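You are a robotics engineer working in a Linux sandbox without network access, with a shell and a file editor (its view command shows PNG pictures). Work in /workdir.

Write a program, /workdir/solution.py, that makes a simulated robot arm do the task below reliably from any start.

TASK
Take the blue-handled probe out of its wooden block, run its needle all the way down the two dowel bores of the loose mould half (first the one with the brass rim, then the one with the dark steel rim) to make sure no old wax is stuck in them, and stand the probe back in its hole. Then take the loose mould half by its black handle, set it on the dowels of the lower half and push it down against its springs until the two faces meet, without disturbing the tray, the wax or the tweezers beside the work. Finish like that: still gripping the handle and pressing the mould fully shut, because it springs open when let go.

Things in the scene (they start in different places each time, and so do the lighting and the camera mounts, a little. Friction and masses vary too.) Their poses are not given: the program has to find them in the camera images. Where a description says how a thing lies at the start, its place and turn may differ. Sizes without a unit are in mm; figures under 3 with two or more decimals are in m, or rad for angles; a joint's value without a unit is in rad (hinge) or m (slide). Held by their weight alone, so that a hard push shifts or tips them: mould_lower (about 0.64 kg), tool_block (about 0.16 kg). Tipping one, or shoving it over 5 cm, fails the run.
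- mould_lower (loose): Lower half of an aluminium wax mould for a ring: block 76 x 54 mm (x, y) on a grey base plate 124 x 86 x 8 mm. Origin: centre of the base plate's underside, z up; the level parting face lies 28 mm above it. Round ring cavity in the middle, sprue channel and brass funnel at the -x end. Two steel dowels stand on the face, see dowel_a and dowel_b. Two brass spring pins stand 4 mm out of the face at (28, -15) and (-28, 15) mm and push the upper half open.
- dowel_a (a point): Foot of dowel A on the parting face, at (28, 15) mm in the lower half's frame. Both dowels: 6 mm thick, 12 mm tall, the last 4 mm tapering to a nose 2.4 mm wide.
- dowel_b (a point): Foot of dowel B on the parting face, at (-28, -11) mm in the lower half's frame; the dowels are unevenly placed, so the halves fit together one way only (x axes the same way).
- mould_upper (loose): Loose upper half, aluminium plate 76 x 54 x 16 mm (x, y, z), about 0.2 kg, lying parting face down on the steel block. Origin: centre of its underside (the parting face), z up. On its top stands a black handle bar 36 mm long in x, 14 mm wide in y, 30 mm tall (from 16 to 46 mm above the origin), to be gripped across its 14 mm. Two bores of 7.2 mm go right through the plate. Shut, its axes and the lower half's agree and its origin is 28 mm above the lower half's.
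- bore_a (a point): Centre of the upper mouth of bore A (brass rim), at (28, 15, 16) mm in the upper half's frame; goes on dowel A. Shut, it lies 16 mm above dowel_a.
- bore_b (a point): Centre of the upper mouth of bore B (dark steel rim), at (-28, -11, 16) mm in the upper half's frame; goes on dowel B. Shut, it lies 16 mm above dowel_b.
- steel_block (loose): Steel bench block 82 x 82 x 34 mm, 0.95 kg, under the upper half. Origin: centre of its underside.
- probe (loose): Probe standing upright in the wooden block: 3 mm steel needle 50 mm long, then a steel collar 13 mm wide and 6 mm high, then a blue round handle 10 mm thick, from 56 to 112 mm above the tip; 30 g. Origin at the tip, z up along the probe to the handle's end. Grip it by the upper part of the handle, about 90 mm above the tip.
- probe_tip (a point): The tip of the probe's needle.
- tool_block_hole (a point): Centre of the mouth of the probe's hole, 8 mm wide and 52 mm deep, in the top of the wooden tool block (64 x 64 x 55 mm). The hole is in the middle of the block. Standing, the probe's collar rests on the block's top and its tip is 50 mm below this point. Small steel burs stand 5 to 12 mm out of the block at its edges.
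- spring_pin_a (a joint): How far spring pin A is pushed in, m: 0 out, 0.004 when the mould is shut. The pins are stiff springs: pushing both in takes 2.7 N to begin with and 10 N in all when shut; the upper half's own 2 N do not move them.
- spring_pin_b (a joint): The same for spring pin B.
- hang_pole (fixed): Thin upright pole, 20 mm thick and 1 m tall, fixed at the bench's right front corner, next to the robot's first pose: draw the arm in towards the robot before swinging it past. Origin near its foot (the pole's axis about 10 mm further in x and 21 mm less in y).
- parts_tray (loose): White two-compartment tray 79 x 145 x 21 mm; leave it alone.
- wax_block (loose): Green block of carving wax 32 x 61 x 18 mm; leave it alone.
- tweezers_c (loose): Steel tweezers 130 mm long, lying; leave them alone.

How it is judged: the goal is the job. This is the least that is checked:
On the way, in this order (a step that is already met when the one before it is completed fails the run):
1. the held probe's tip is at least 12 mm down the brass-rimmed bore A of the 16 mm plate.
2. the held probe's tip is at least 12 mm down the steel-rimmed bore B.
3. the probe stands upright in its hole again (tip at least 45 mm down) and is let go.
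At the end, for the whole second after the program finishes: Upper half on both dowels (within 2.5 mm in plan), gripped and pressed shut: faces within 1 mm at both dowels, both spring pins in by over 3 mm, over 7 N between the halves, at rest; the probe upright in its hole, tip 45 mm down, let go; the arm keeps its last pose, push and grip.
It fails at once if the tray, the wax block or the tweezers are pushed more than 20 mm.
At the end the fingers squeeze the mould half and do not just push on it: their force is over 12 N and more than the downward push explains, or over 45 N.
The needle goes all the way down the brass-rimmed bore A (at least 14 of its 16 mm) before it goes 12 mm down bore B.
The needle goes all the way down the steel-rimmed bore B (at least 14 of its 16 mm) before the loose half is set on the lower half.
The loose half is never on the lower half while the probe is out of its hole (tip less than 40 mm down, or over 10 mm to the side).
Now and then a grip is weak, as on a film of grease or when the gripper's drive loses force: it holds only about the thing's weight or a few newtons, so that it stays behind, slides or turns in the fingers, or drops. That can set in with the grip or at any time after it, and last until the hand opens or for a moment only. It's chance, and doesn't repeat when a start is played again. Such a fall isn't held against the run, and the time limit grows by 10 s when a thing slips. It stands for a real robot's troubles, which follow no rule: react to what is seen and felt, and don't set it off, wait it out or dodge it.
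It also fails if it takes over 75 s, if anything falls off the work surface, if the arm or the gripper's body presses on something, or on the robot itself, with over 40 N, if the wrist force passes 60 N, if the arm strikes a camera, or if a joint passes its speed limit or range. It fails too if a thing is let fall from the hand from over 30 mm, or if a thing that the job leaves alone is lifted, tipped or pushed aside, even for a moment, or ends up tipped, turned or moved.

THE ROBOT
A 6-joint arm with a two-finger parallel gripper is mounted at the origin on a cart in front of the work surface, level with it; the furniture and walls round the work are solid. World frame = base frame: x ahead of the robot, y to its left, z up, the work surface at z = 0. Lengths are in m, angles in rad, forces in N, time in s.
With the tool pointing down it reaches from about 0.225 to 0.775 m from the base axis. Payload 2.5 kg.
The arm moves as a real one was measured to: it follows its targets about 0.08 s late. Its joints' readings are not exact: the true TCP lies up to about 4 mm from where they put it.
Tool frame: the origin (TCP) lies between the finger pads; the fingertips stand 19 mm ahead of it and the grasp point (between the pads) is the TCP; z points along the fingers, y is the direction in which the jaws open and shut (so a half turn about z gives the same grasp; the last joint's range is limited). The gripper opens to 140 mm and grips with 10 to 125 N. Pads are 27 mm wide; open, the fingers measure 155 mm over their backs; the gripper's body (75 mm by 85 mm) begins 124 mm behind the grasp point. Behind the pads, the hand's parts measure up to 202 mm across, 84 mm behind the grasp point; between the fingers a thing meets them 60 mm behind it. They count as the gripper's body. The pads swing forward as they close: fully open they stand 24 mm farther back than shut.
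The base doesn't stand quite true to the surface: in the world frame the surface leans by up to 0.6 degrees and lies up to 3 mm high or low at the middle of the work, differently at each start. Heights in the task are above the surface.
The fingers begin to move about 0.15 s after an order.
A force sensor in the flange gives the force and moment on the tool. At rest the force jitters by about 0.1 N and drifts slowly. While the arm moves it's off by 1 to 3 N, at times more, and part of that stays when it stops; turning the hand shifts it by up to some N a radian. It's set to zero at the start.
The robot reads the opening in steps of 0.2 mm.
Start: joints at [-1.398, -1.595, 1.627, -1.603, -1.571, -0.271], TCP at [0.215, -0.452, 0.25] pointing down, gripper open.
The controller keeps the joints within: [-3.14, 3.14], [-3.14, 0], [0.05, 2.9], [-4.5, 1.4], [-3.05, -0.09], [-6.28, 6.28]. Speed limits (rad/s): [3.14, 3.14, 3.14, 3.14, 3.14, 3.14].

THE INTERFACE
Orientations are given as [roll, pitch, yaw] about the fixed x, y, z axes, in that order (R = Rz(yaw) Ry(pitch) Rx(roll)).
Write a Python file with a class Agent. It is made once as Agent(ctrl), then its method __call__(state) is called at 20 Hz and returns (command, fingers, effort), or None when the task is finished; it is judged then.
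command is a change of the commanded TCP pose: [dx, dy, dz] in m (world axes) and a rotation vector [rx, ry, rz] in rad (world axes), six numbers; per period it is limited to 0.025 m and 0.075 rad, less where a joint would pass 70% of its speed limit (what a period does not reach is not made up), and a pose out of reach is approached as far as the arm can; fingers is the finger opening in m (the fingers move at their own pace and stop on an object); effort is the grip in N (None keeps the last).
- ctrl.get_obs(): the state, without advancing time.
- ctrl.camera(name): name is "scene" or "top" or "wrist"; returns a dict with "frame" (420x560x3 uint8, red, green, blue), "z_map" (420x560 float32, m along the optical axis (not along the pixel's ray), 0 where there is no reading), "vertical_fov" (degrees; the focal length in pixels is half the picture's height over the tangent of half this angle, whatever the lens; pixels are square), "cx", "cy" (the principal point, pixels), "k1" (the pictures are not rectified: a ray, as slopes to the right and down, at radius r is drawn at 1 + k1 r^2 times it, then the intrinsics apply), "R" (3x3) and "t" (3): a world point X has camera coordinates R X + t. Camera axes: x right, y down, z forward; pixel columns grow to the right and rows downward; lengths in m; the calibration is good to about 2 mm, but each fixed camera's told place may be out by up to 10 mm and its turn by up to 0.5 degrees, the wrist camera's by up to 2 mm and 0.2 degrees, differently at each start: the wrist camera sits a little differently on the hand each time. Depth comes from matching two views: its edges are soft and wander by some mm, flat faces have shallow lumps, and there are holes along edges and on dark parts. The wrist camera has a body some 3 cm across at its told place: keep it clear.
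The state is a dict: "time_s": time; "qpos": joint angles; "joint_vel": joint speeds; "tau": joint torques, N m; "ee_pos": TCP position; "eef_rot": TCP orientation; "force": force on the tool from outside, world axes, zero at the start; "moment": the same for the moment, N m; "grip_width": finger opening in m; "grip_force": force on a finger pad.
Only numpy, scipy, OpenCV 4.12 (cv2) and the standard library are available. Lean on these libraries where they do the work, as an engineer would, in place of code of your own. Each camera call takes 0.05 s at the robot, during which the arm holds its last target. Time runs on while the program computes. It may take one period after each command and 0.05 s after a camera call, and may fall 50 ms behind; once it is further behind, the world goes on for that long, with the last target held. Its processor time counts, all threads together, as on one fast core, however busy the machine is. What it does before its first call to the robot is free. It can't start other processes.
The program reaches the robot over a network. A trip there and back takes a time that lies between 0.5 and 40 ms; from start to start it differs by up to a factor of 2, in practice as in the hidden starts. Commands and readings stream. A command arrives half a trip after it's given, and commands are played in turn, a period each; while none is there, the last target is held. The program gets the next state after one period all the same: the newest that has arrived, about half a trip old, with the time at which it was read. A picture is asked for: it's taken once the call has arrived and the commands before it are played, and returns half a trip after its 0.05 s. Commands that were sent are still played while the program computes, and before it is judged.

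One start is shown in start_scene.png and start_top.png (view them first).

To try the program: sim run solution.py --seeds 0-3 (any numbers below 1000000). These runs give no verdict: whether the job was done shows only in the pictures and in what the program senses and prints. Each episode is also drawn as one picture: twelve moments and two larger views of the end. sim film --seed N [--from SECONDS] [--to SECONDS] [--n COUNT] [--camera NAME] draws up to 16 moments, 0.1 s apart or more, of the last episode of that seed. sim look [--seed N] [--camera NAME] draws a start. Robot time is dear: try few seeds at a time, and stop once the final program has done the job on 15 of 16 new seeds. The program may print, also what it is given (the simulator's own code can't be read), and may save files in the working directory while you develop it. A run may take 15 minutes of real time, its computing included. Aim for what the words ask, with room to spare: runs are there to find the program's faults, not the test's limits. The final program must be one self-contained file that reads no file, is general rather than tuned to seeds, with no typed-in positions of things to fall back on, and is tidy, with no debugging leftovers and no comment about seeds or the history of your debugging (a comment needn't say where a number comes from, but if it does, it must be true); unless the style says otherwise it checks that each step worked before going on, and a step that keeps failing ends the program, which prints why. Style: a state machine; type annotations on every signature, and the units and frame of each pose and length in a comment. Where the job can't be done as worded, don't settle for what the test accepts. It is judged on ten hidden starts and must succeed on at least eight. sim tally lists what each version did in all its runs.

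View /workdir/start_scene.png

View /workdir/start_top.png

```bash
cd /workdir; ls -la; sim --help; sim run --help; sim film --help; sim look --help; nproc; python3 -V; python3 -c "import matplotlib"
```

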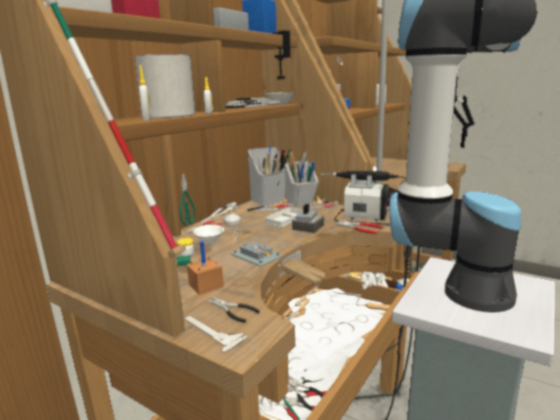

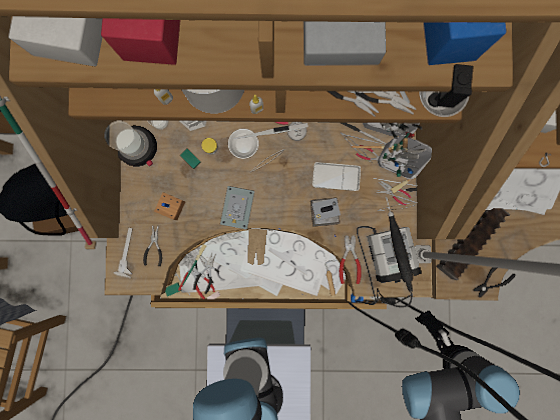

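```text
total 656
drwxr-xr-x  3 agent agent   4096 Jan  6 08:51 .
drwxr-xr-x 23 root  root    4096 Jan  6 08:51 ..
drwxr-xr-x  2 agent agent   4096 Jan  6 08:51 pics
-rw-r--r--  1 agent agent 305174 Jan  1  1970 start_scene.png
-rw-r--r--  1 agent agent 348410 Jan  1  1970 start_top.png
usage: sim [-h] {run,look,film,tally} ...

positional arguments:
  {run,look,film,tally}

options:
  -h, --help            show this help message and exit
usage: sim run [-h] [--seeds SEEDS] [--film] program

positional arguments:
  program

options:
  -h, --help     show this help message and exit
  --seeds SEEDS
  --film
usage: sim film [-h] [--seed SEED] [--from START] [--to STOP] [--n N]
                [--camera CAMERA]

options:
  -h, --help       show this help message and exit
  --seed SEED
  --from START
  --to STOP
  --n N
  --camera CAMERA
usage: sim look [-h] [--seed SEED] [--camera CAMERA]

options:
  -h, --help       show this help message and exit
  --seed SEED
  --camera CAMERA
4
Python 3.13.15
Traceback (most recent call last):
  File "<string>", line 1, in <module>
    import matplotlib
ModuleNotFoundError: No module named 'matplotlib'
```

```bash
cd /workdir; mkdir -p d; cat > grab.py <<'E'
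import numpy as np, pickle, time
class Agent:
    def __init__(s, ctrl):
        s.c=ctrl
    def __call__(s, st):
        d={n:s.c.camera(n) for n in ("scene","top","wrist")}
        d['st']=st
        print(st)
        for n in ("scene","top","wrist"):
            print(n,{k:v for k,v in d[n].items() if k not in('frame','z_map')}, -np.array(d[n]['R']).T@d[n]['t'])
        pickle.dump(d,open('d/start_%d.pkl'%(time.time()*1000%1e9),'wb'))
        return None
E
sim run grab.py --seeds 0-3; ls d pics; sim look --seed 1 --camera top
```

```text
seed 0: ran (1.47 s)
  peaks (forces smoothed over 0.04 s; joint_speed as a share of its limit): {'wrist_N': 0.02, 'joint_speed': 0.0}
  printed:
    {'time_s': 0.0, 'qpos': array([-1.3983  , -1.5945  ,  1.6272  , -1.6035  , -1.5708  , -0.271308]), 'joint_vel': array([ 0.00155025, -0.00068274, -0.0019214 , -0.00080761, -0.0018164 ,
           -0.00025752]), 'tau': array([-6.19934211e-02, -2.23425696e+01, -2.37195522e+01, -2.71033606e+00,
            1.44130200e-03,  2.11984732e-02]), 'ee_pos': array([ 0.21469339, -0.45156966,  0.25019886]), 'eef_rot': array([ 3.14158813e+00, -2.55445470e-06, -1.12699200e+00]), 'force': array([0., 0., 0.]), 'moment': array([-4.76335004e-05, -6.70218568e-04,  4.05422182e-04]), 'grip_force': 0.0, 'grip_width': 0.14007}
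    scene {'vertical_fov': 54.79999213378726, 'cx': 286.24214253757583, 'cy': 212.09132062567608, 'k1': -0.045747007860350915, 'R': array([[-0.84297796, -0.53725286, -0.02734087],
           [-0.14610839,  0.2775734 , -0.94952901],
           [ 0.51772628, -0.7964373 , -0.31248541]]), 't': array([0.42579692, 0.15954887, 0.90028676])} [-0.08385328  0.90149605  0.44446442]
    top {'vertical_fov': 47.588033529810005, 'cx': 280.92636164360346, 'cy': 206.50416711676806, 'k1': 0.03018802506131609, 'R': array([[-1.66737993e-04, -9.99990627e-01, -4.32638547e-03],
           [-9.96828403e-01,  5.10504940e-04, -7.95793602e-02],
           [ 7.95808230e-02,  4.29939502e-03, -9.96819145e-01]]), 't': array([-0.04562969,  0.59580911,  1.44058158])} [ 0.47926917 -0.05212705  1.483216  ]
    wrist {'vertical_fov': 58.49871118703247, 'cx': 279.6214992587022, 'cy': 214.2104219320049, 'k1': -0.03072628474877392, 'R': array([[-9.03334436e-01, -4.28936745e-01, -4.06635869e-04],
           [-4.15534017e-01,  8.74872571e-01,  2.48856316e-01],
           [-1.06387864e-01,  2.24969451e-01, -9.68540329e-01]]), 't': array([0.00888409, 0.4517863 , 0.58527473])} [ 0.25802401 -0.52311366  0.45443592]
seed 1: ran (1.47 s)
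  peaks (forces smoothed over 0.04 s; joint_speed as a share of its limit): {'wrist_N': 0.04, 'joint_speed': 0.0}
  printed:
    {'time_s': 0.0, 'qpos': array([-1.3983  , -1.5945  ,  1.6272  , -1.6035  , -1.5708  , -0.271296]), 'joint_vel': array([-0.00012592,  0.00042153, -0.00112562, -0.00078592,  0.00301495,
            0.00189858]), 'tau': array([  0.23266307, -22.61081609, -23.68042018,  -2.69343544,
             0.07731155,   0.049378  ]), 'ee_pos': array([ 0.21469339, -0.45156966,  0.25019886]), 'eef_rot': array([ 3.14158813e+00, -2.55450898e-06, -1.12700400e+00]), 'force': array([0., 0., 0.]), 'moment': array([0.00776821, 0.00517851, 0.00292715]), 'grip_force': 0.0, 'grip_width': 0.14007}
    scene {'vertical_fov': 54.79999213378726, 'cx': 286.24214253757583, 'cy': 212.09132062567608, 'k1': -0.045747007860350915, 'R': array([[-0.82370601, -0.56701603,  0.00111366],
           [-0.17938391,  0.25872738, -0.9491478 ],
           [ 0.53789388, -0.78201852, -0.31482885]]), 't': array([0.4718845 , 0.16724903, 0.89441987])} [-0.06240709  0.92374707  0.43980771]
    top {'vertical_fov': 47.588033529810005, 'cx': 280.92636164360346, 'cy': 206.50416711676806, 'k1': 0.03018802506131609, 'R': array([[-0.01912485, -0.99981319,  0.00279837],
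           [-0.99861201,  0.01896435, -0.04913661],
           [ 0.04907437, -0.00373421, -0.99878815]]), 't': array([-0.04706388,  0.55875688,  1.44765176])} [ 0.48603865 -0.05224571  1.47348454]
    wrist {'vertical_fov': 58.49871118703247, 'cx': 279.6214992587022, 'cy': 214.2104219320049, 'k1': -0.03072628474877392, 'R': array([[-9.03334341e-01, -4.28936945e-01, -4.06613526e-04],
           [-4.15534223e-01,  8.74872518e-01,  2.48856158e-01],
           [-1.06387865e-01,  2.24969275e-01, -9.68540370e-01]]), 't': array([0.00888528, 0.45178645, 0.58527507])} [ 0.25802528 -0.52311323  0.4544363 ]
seed 2: ran (1.49 s)
  peaks (forces smoothed over 0.04 s; joint_speed as a share of its limit): {'wrist_N': 0.03, 'joint_speed': 0.0}
  printed:
    {'time_s': 0.0, 'qpos': array([-1.3983  , -1.5945  ,  1.6272  , -1.6035  , -1.5708  , -0.271296]), 'joint_vel': array([-0.00090745, -0.00083021,  0.00123485,  0.00067928,  0.0012187 ,
           -0.00165557]), 'tau': array([-1.25871500e-01, -2.24138522e+01, -2.37235772e+01, -2.71352716e+00,
            2.31109442e-03, -3.80769091e-02]), 'ee_pos': array([ 0.21469339, -0.45156966,  0.25019886]), 'eef_rot': array([ 3.14158813e+00, -2.55450898e-06, -1.12700400e+00]), 'force': array([0., 0., 0.]), 'moment': array([-0.00011925,  0.00112855,  0.00085103]), 'grip_force': 0.0, 'grip_width': 0.14007}
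    scene {'vertical_fov': 54.79999213378726, 'cx': 286.24214253757583, 'cy': 212.09132062567608, 'k1': -0.045747007860350915, 'R': array([[-0.82937392, -0.55867646, -0.00441721],
           [-0.17567771,  0.26828842, -0.9471846 ],
           [ 0.53035483, -0.7847942 , -0.32065842]]), 't': array([0.4317139 , 0.16391002, 0.90034981])} [-0.09065729  0.90380254  0.44586477]
    top {'vertical_fov': 47.588033529810005, 'cx': 280.92636164360346, 'cy': 206.50416711676806, 'k1': 0.03018802506131609, 'R': array([[-0.0299931 , -0.99946357, -0.01315237],
           [-0.99625378,  0.03095935, -0.08074608],
           [ 0.08110996,  0.01068127, -0.99664792]]), 't': array([-0.03927391,  0.58304733,  1.46362504])} [ 0.46097059 -0.07293699  1.50528111]
    wrist {'vertical_fov': 58.49871118703247, 'cx': 279.6214992587022, 'cy': 214.2104219320049, 'k1': -0.03072628474877392, 'R': array([[-9.03334402e-01, -4.28936816e-01, -4.06557864e-04],
           [-4.15534078e-01,  8.74872568e-01,  2.48856224e-01],
           [-1.06387910e-01,  2.24969327e-01, -9.68540352e-01]]), 't': array([0.00888581, 0.45178511, 0.58527563])} [ 0.25802522 -0.52311201  0.45443714]
seed 3: ran (1.47 s)
  peaks (forces smoothed over 0.04 s; joint_speed as a share of its limit): {'wrist_N': 0.02, 'joint_speed': 0.0}
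  printed:
    {'time_s': 0.0, 'qpos': array([-1.3983  , -1.5945  ,  1.6272  , -1.6035  , -1.570788, -0.271296]), 'joint_vel': array([-0.00089882,  0.00105214,  0.00108173,  0.00060642,  0.00020167,
           -0.0012967 ]), 'tau': array([-2.49043381e-01, -2.27251367e+01, -2.37205236e+01, -2.64330514e+00,
            1.31837313e-02, -7.61218099e-03]), 'ee_pos': array([ 0.21469723, -0.45156899,  0.25019886]), 'eef_rot': array([-3.14158562e+00, -5.77027209e-06, -1.12700400e+00]), 'force': array([0., 0., 0.]), 'moment': array([-0.00611548,  0.00095785,  0.00466199]), 'grip_force': 0.0, 'grip_width': 0.14007}
    scene {'vertical_fov': 54.79999213378726, 'cx': 286.24214253757583, 'cy': 212.09132062567608, 'k1': -0.045747007860350915, 'R': array([[-0.82306631, -0.56781294,  0.01225975],
           [-0.17969658,  0.23987841, -0.95402699],
           [ 0.53876802, -0.78743051, -0.29946988]]), 't': array([0.44732182, 0.18393488, 0.89952353])} [-0.08340652  0.91818538  0.43937499]
    top {'vertical_fov': 47.588033529810005, 'cx': 280.92636164360346, 'cy': 206.50416711676806, 'k1': 0.03018802506131609, 'R': array([[-0.01232421, -0.99991744, -0.00363631],
           [-0.99716192,  0.0125602 , -0.07423173],
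           [ 0.07427128,  0.00271114, -0.99723439]]), 't': array([-0.05582062,  0.5741599 ,  1.45835756])} [ 0.46352837 -0.06698139  1.49674221]
    wrist {'vertical_fov': 58.49871118703247, 'cx': 279.6214992587022, 'cy': 214.2104219320049, 'k1': -0.03072628474877392, 'R': array([[-9.03334407e-01, -4.28936807e-01, -4.06633853e-04],
           [-4.15534081e-01,  8.74872553e-01,  2.48856271e-01],
           [-1.06387861e-01,  2.24969402e-01, -9.68540340e-01]]), 't': array([0.00888449, 0.45178631, 0.58527486])} [ 0.25802442 -0.5231135   0.45443607]
4 run
d:
start_225646990.pkl
start_225647012.pkl
start_225647094.pkl
start_225647171.pkl

pics:
picture: /workdir/pics/look_1.png
```

```bash
cd /workdir; cat > v.py <<'E'
import numpy as np,pickle,glob,cv2
def cloud(c):
    f=210/np.tan(np.radians(c['vertical_fov'])/2)
    u,v=np.meshgrid(np.arange(560.),np.arange(420.))
    x=(u-c['cx'])/f;y=(v-c['cy'])/f;a,b=x.copy(),y.copy()
    for _ in range(5):
        s=1+c['k1']*(a*a+b*b);a=x/s;b=y/s
    z=c['z_map'];P=np.stack([a*z,b*z,z],-1)
    return (P-c['t'])@c['R']
def proj(c,X):
    f=210/np.tan(np.radians(c['vertical_fov'])/2)
    p=X@c['R'].T+c['t'];a=p[...,:2]/p[...,2:]
    a=a*(1+c['k1']*(a*a).sum(-1,keepdims=True))
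    return a*f+[c['cx'],c['cy']]
def hm(c,lo=-.01,hi=.12):
    P=cloud(c);h=cv2.applyColorMap(np.uint8(np.clip((P[...,2]-lo)/(hi-lo),0,1)*255),cv2.COLORMAP_TURBO);h[c['z_map']==0]=0
    return h
E
python3 - <<'E'
from v import *
rows=[]
for f in sorted(glob.glob('d/start*')):
    d=pickle.load(open(f,'rb'));c=d['top']
    im=np.hstack([c['frame'][100:290,100:450,::-1],hm(c)[100:290,100:450]])
    rows.append(cv2.resize(im,None,fx=2.3,fy=2.3,interpolation=cv2.INTER_CUBIC))
cv2.imwrite('a.png',np.vstack(rows))
c=d['top'];P=cloud(c)
cv2.imwrite('b.png',cv2.resize(np.vstack([np.hstack([d[n]['frame'][...,::-1],hm(d[n],-.1,.9)]) for n in('top','wrist','scene')]),None,fx=1.3,fy=1.3))
for v in range(0,330,8): print(v,P[v,260].round(3),P[v,180].round(3))
for u in range(0,560,15): print(u,P[200,u].round(3))
E
```

View /workdir/a.png

View /workdir/b.png

```text
0 [ 0.81  -0.031  0.814] [0.813 0.082 0.811]
8 [ 0.805 -0.03   0.8  ] [ 0.486 -0.052  1.473]
16 [ 0.799 -0.03   0.789] [0.877 0.121 0.622]
24 [ 0.787 -0.029  0.79 ] [0.861 0.12  0.626]
32 [ 0.776 -0.029  0.786] [0.847 0.121 0.625]
40 [ 0.776 -0.028  0.758] [0.833 0.122 0.622]
48 [ 0.779 -0.026  0.719] [0.819 0.122 0.621]
56 [ 0.776 -0.025  0.691] [0.803 0.122 0.624]
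64 [ 0.776 -0.024  0.653] [0.789 0.122 0.623]
72 [ 0.772 -0.022  0.623] [0.774 0.122 0.625]
80 [ 0.763 -0.021  0.606] [0.763 0.124 0.614]
88 [ 0.817 -0.013  0.378] [0.78  0.146 0.51 ]
96 [ 0.797 -0.013  0.38 ] [0.796 0.17  0.394]
104 [ 0.779 -0.012  0.379] [0.78  0.171 0.386]
112 [ 0.761 -0.012  0.374] [0.762 0.172 0.385]
120 [ 0.831  0.003 -0.004] [0.808 0.229 0.109]
128 [0.792 0.001 0.061] [ 0.809  0.252 -0.002]
136 [ 0.782  0.004 -0.013] [ 0.787  0.255 -0.013]
144 [ 0.757  0.004 -0.013] [ 0.761  0.254 -0.01 ]
152 [ 0.73   0.004 -0.002] [ 0.735  0.253 -0.003]
160 [ 0.705  0.005 -0.005] [ 0.71   0.254 -0.006]
168 [ 0.681  0.005 -0.009] [0.684 0.253 0.002]
176 [ 0.655  0.006 -0.008] [ 0.659  0.254 -0.001]
184 [ 0.631  0.006 -0.012] [ 0.634  0.254 -0.002]
192 [ 0.605  0.006 -0.   ] [ 0.61   0.256 -0.012]
200 [ 0.581  0.007 -0.013] [ 0.585  0.255 -0.005]
208 [ 0.555  0.007 -0.008] [ 0.56   0.255 -0.006]
216 [0.53  0.008 0.   ] [ 0.535  0.255 -0.005]
224 [ 0.506  0.009 -0.018] [ 0.51   0.256 -0.006]
232 [ 0.481  0.01  -0.033] [ 0.486  0.256 -0.005]
240 [ 0.455  0.01  -0.037] [ 0.461  0.257 -0.008]
248 [ 0.43   0.011 -0.035] [ 0.436  0.257 -0.007]
256 [ 0.404  0.012 -0.05 ] [ 0.406  0.282 -0.127]
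264 [ 0.364  0.021 -0.267] [ 0.37   0.311 -0.263]
272 [ 0.335  0.022 -0.268] [ 0.34   0.314 -0.279]
280 [ 0.305  0.023 -0.276] [ 0.312  0.311 -0.265]
288 [ 0.275  0.023 -0.283] [ 0.284  0.311 -0.263]
296 [ 0.247  0.024 -0.276] [ 0.252  0.316 -0.285]
304 [ 0.231  0.021 -0.195] [ 0.238  0.296 -0.187]
312 [ 0.117  0.043 -0.706] [ 0.112  0.42  -0.78 ]
320 [ 0.098  0.04  -0.616] [ 0.071  0.426 -0.807]
328 [ 0.099  0.033 -0.443] [ 0.038  0.422 -0.787]
0 [ 0.614  0.954 -0.262]
15 [ 0.612  0.891 -0.244]
30 [ 0.613  0.854 -0.274]
45 [ 0.613  0.807 -0.287]
60 [0.568 0.471 0.33 ]
75 [0.57  0.453 0.287]
90 [0.576 0.452 0.197]
105 [0.583 0.452 0.088]
120 [ 0.588  0.439 -0.001]
135 [0.587 0.392 0.002]
150 [ 0.587  0.348 -0.004]
165 [ 0.586  0.302 -0.008]
180 [ 0.585  0.255 -0.005]
195 [ 0.584  0.209 -0.005]
210 [ 0.583  0.163 -0.009]
225 [0.58  0.112 0.027]
240 [0.58  0.067 0.015]
255 [ 0.581  0.023 -0.007]
270 [ 0.579 -0.024 -0.004]
285 [ 0.579 -0.071 -0.009]
300 [ 0.575 -0.116  0.035]
315 [ 0.572 -0.158  0.07 ]
330 [ 0.576 -0.211 -0.012]
345 [ 0.575 -0.258 -0.01 ]
360 [ 0.574 -0.302  0.005]
375 [ 0.573 -0.35  -0.003]
390 [ 0.57  -0.389  0.03 ]
405 [ 0.572 -0.443 -0.004]
420 [ 0.568 -0.478  0.035]
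435 [ 0.559 -0.475  0.182]
450 [ 0.552 -0.476  0.292]
465 [ 0.555 -0.536  0.232]
480 [ 0.551 -0.551  0.288]
495 [ 0.564 -0.698  0.044]
510 [ 0.566 -0.768 -0.007]
525 [ 0.564 -0.809  0.001]
540 [ 0.56  -0.821  0.063]
555 [ 0.563 -0.907 -0.011]
```

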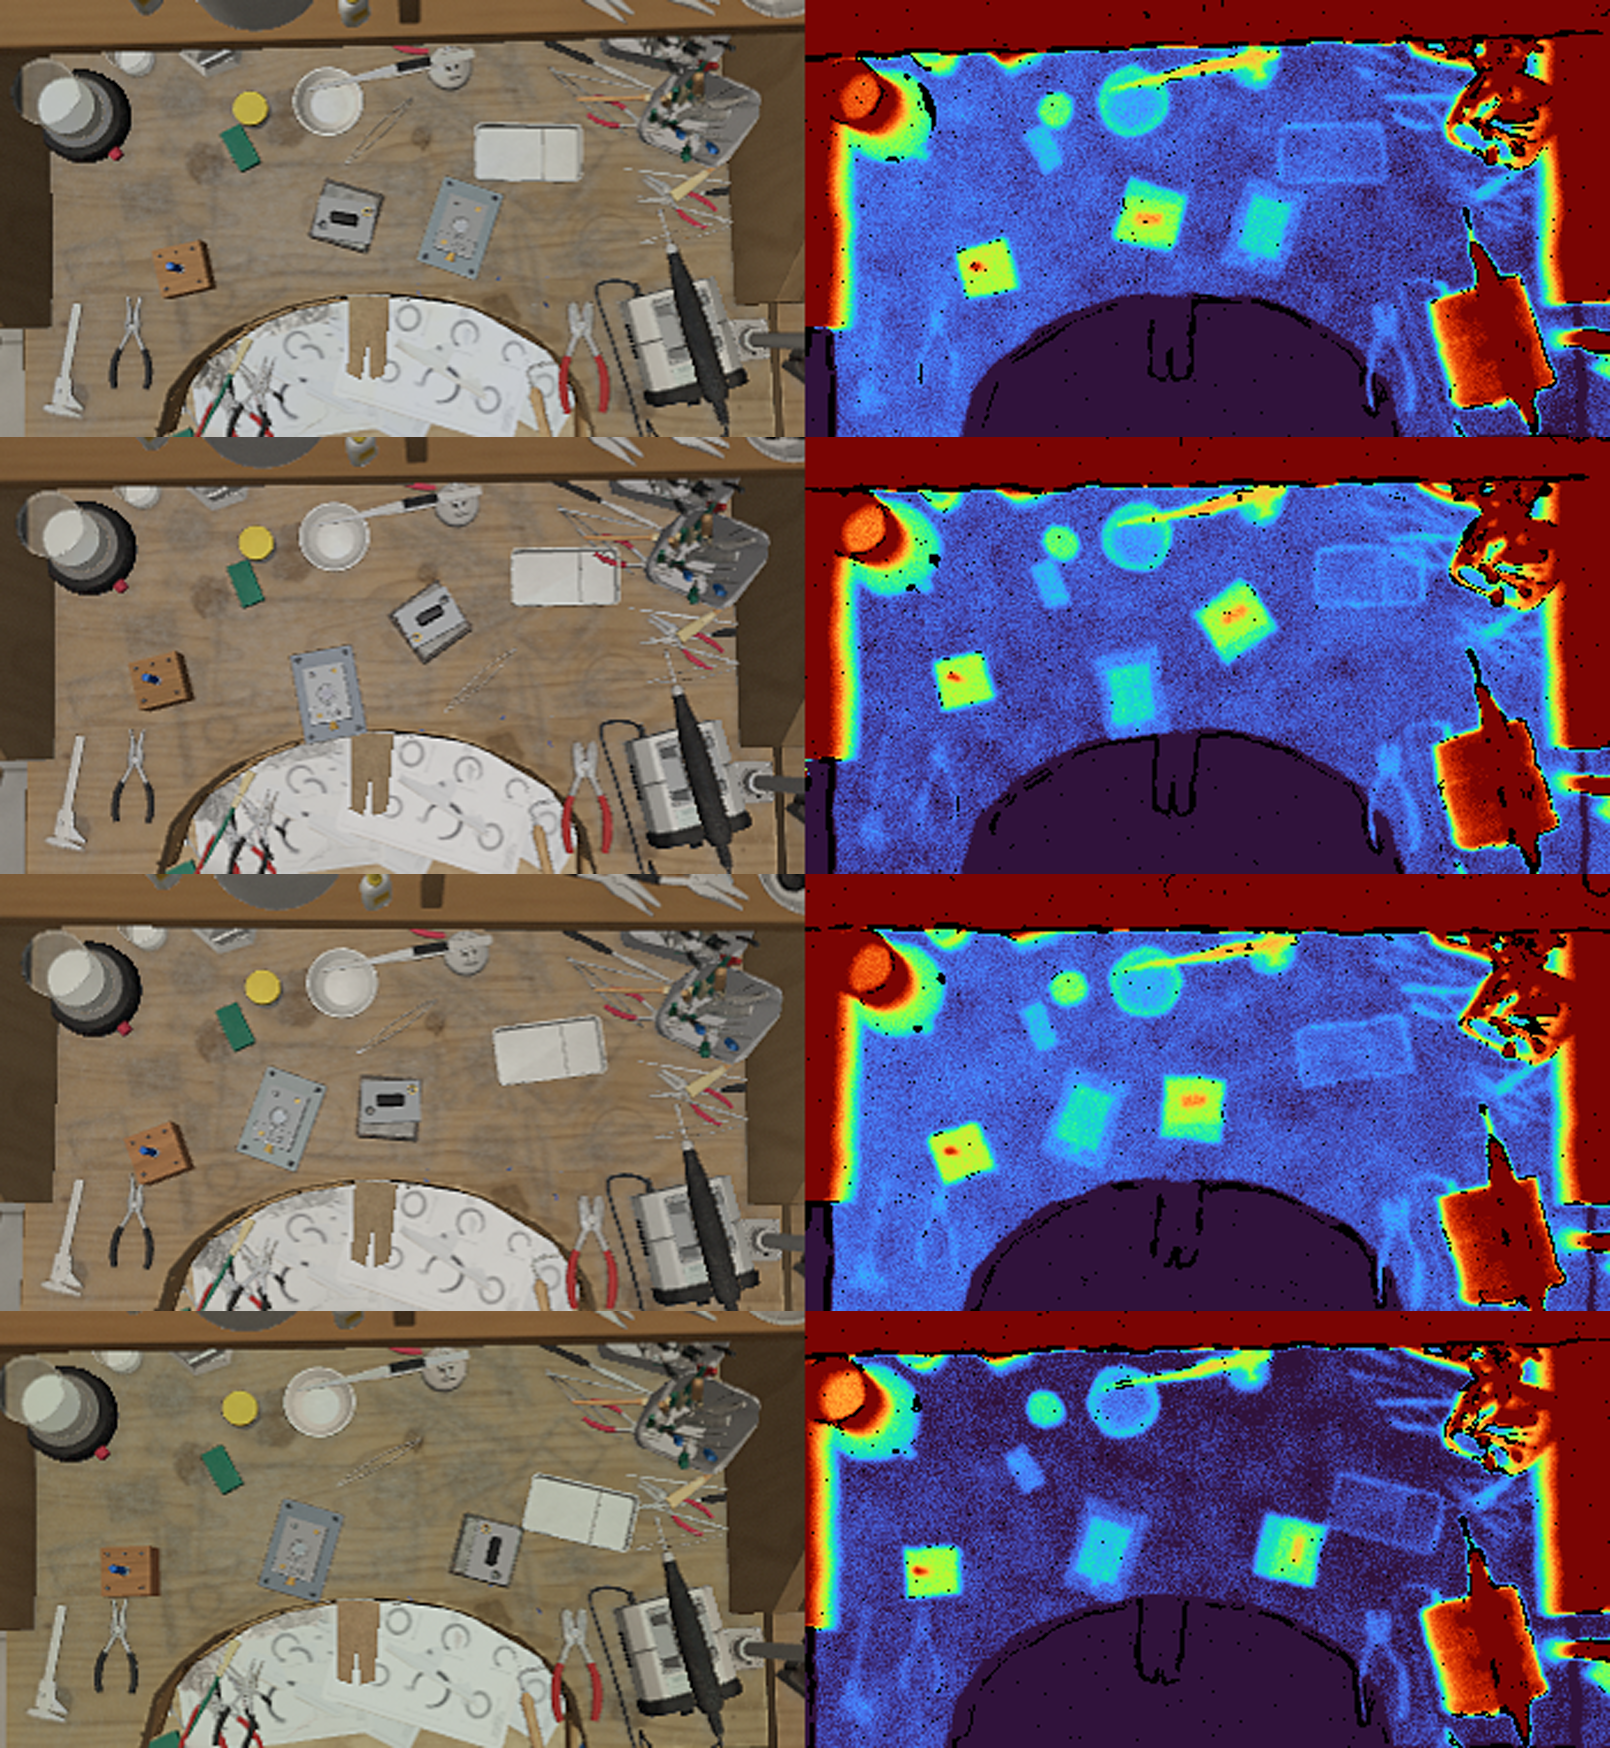

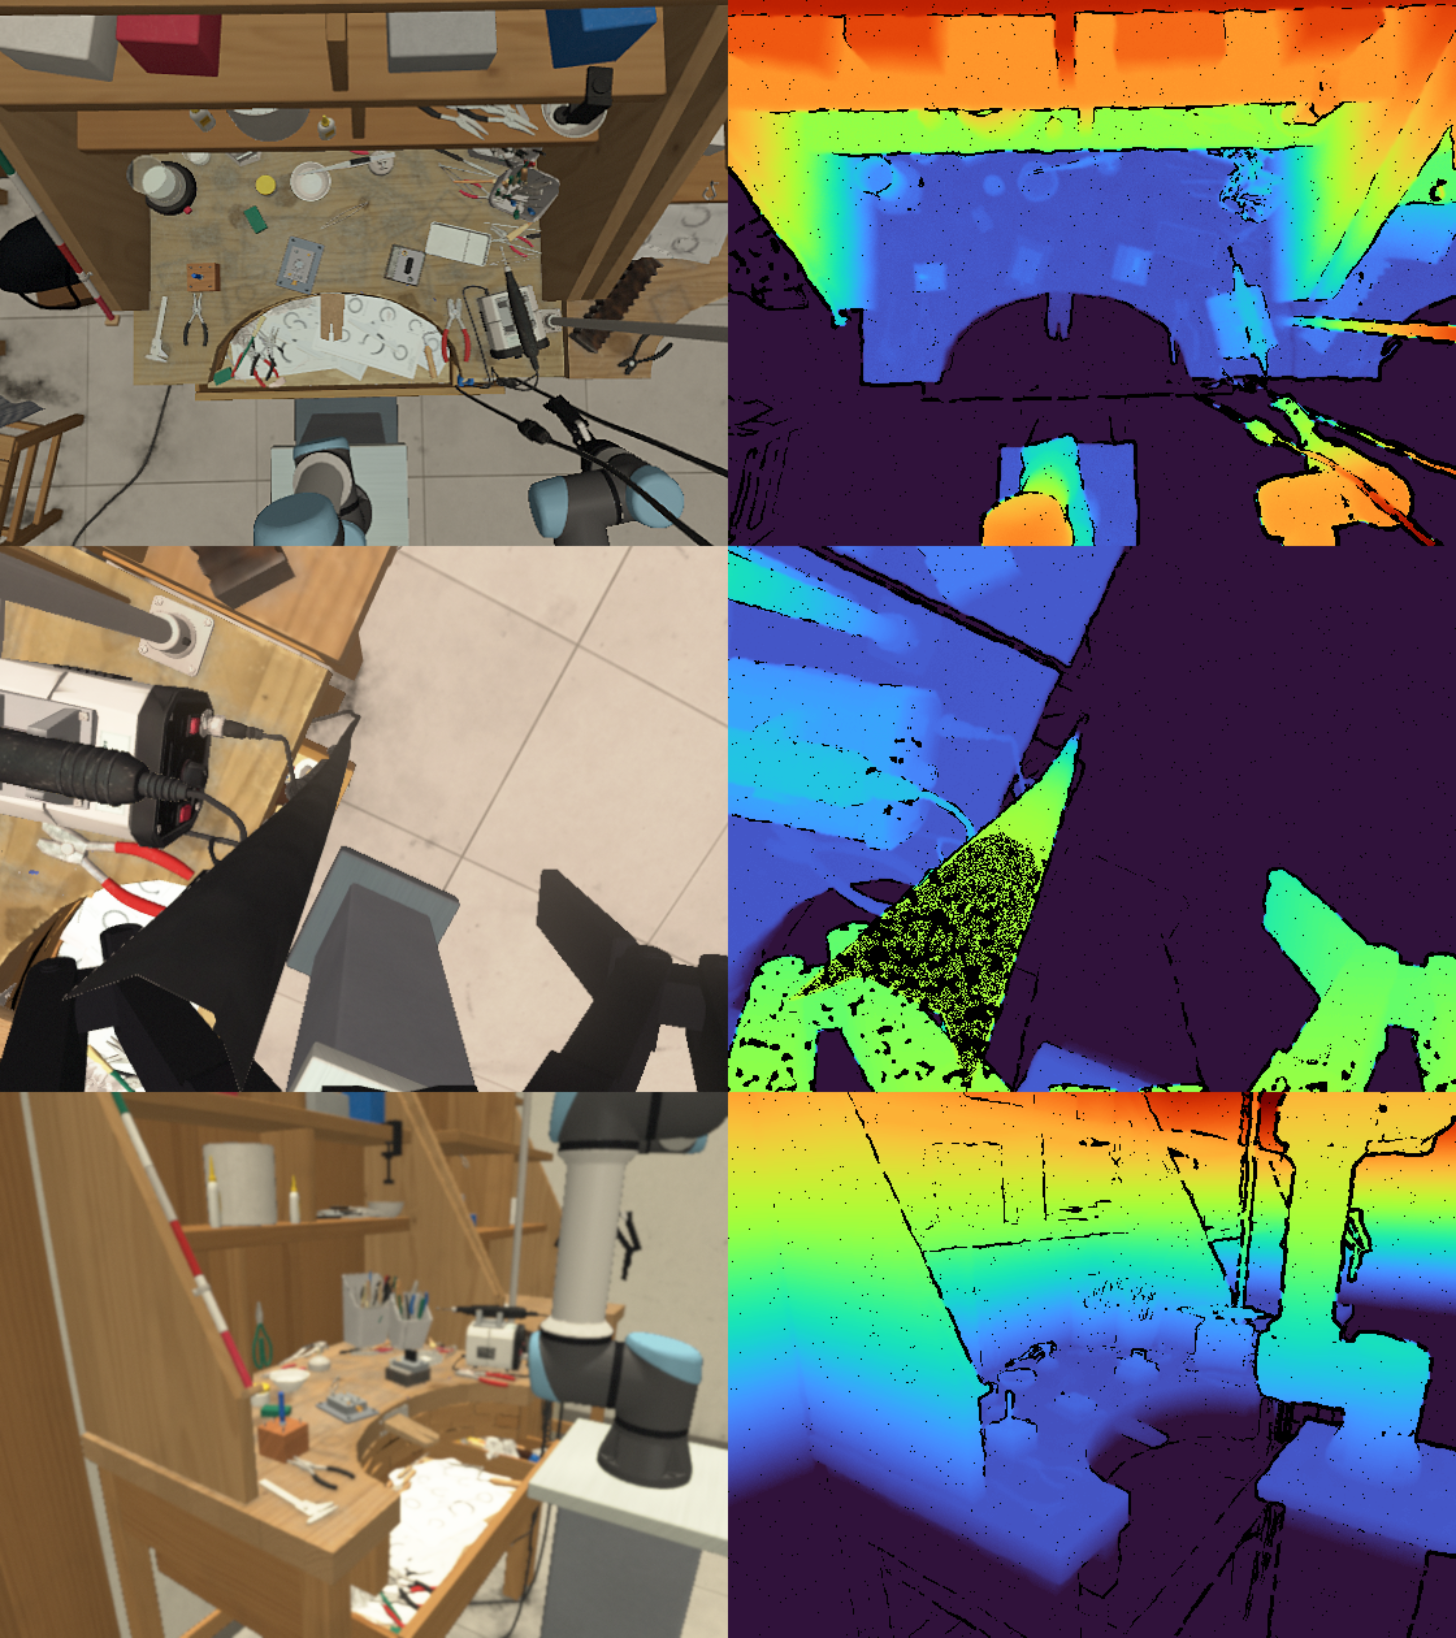

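```bash
cd /workdir; cat > coarse.py <<'E'
import numpy as np, cv2
from v import cloud
CELL=0.003
def hmap(c):
    P=cloud(c); ok=(c['z_map']>0)&(P[...,0]>.3)&(P[...,0]<.8)&(abs(P[...,1])<.46)
    T=P[ok&(abs(P[...,2])<.03)][::7]; A=np.c_[T[:,:2],np.ones(len(T))]; k=np.ones(len(T),bool)
    for tol in(.012,.008,.006,.006):
        pl=np.linalg.lstsq(A[k],T[k,2],rcond=None)[0]; k=abs(A@pl-T[:,2])<tol
    Q=P[ok]; h=Q[:,2]-Q[:,:2]@pl[:2]-pl[2]
    nx,ny=167,307
    i=((Q[:,0]-.3)/CELL).astype(int)*ny+((Q[:,1]+.46)/CELL).astype(int)
    n=np.bincount(i,minlength=nx*ny).reshape(nx,ny).astype('f4'); s=np.bincount(i,np.clip(h,0,.1),nx*ny).reshape(nx,ny).astype('f4')
    return cv2.GaussianBlur(s,(0,0),.8)/(cv2.GaussianBlur(n,(0,0),.8)+1e-4)
M={'block':[(64,64,55)],'upper':[(82,82,34),(76,54,50),(36,14,75)],'lower':[(124,86,8),(76,54,28)]}
def find(H,name):
    b=M[name]; best=[]
    r=int((np.hypot(*b[0][:2])/2+10)/3); g=np.arange(-r,r+1)*3.; X,Y=np.meshgrid(g,g,indexing='ij')
    for a in np.radians(np.arange(0,180,10)):
        x=X*np.cos(a)+Y*np.sin(a);y=-X*np.sin(a)+Y*np.cos(a);T=np.zeros_like(x,'f4')
        for l,w,h in b:T[(abs(x)<l/2)&(abs(y)<w/2)]=h/1e3
        m=((abs(x)<b[0][0]/2+12)&(abs(y)<b[0][1]/2+12)).astype('f4')
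        T=cv2.GaussianBlur(T,(0,0),1)
        S=cv2.matchTemplate(H,T,cv2.TM_SQDIFF,mask=m)/(T*T*m).sum()
        i,j=np.unravel_index(S.argmin(),S.shape); best.append((S[i,j],.3+(i+r+.5)*CELL,-.46+(j+r+.5)*CELL,a))
    return min(best)
if __name__=='__main__':
    import glob,pickle,time
    for f in sorted(glob.glob('d/start*')):
        t=time.time();H=hmap(pickle.load(open(f,'rb'))['top'])
        print([(n,np.round(find(H,n),3)) for n in M],time.time()-t)
E
python3 coarse.py
```

```text
[('block', array([0.08 , 0.56 , 0.262, 0.175])), ('upper', array([0.037, 0.622, 0.039, 1.222])), ('lower', array([ 0.026,  0.607, -0.116,  2.793]))] 1.4915742874145508
[('block', array([0.057, 0.58 , 0.286, 0.175])), ('upper', array([ 0.022,  0.658, -0.081,  2.094])), ('lower', array([0.033, 0.56 , 0.06 , 0.175]))] 1.377490758895874
[('block', array([0.078, 0.554, 0.301, 0.349])), ('upper', array([ 0.036,  0.613, -0.009,  1.396])), ('lower', array([0.035, 0.598, 0.138, 2.793]))] 1.3737373352050781
[('block', array([0.086, 0.544, 0.324, 0.175])), ('upper', array([ 0.028,  0.566, -0.15 ,  2.967])), ('lower', array([0.04 , 0.568, 0.099, 2.793]))] 1.3916945457458496
```

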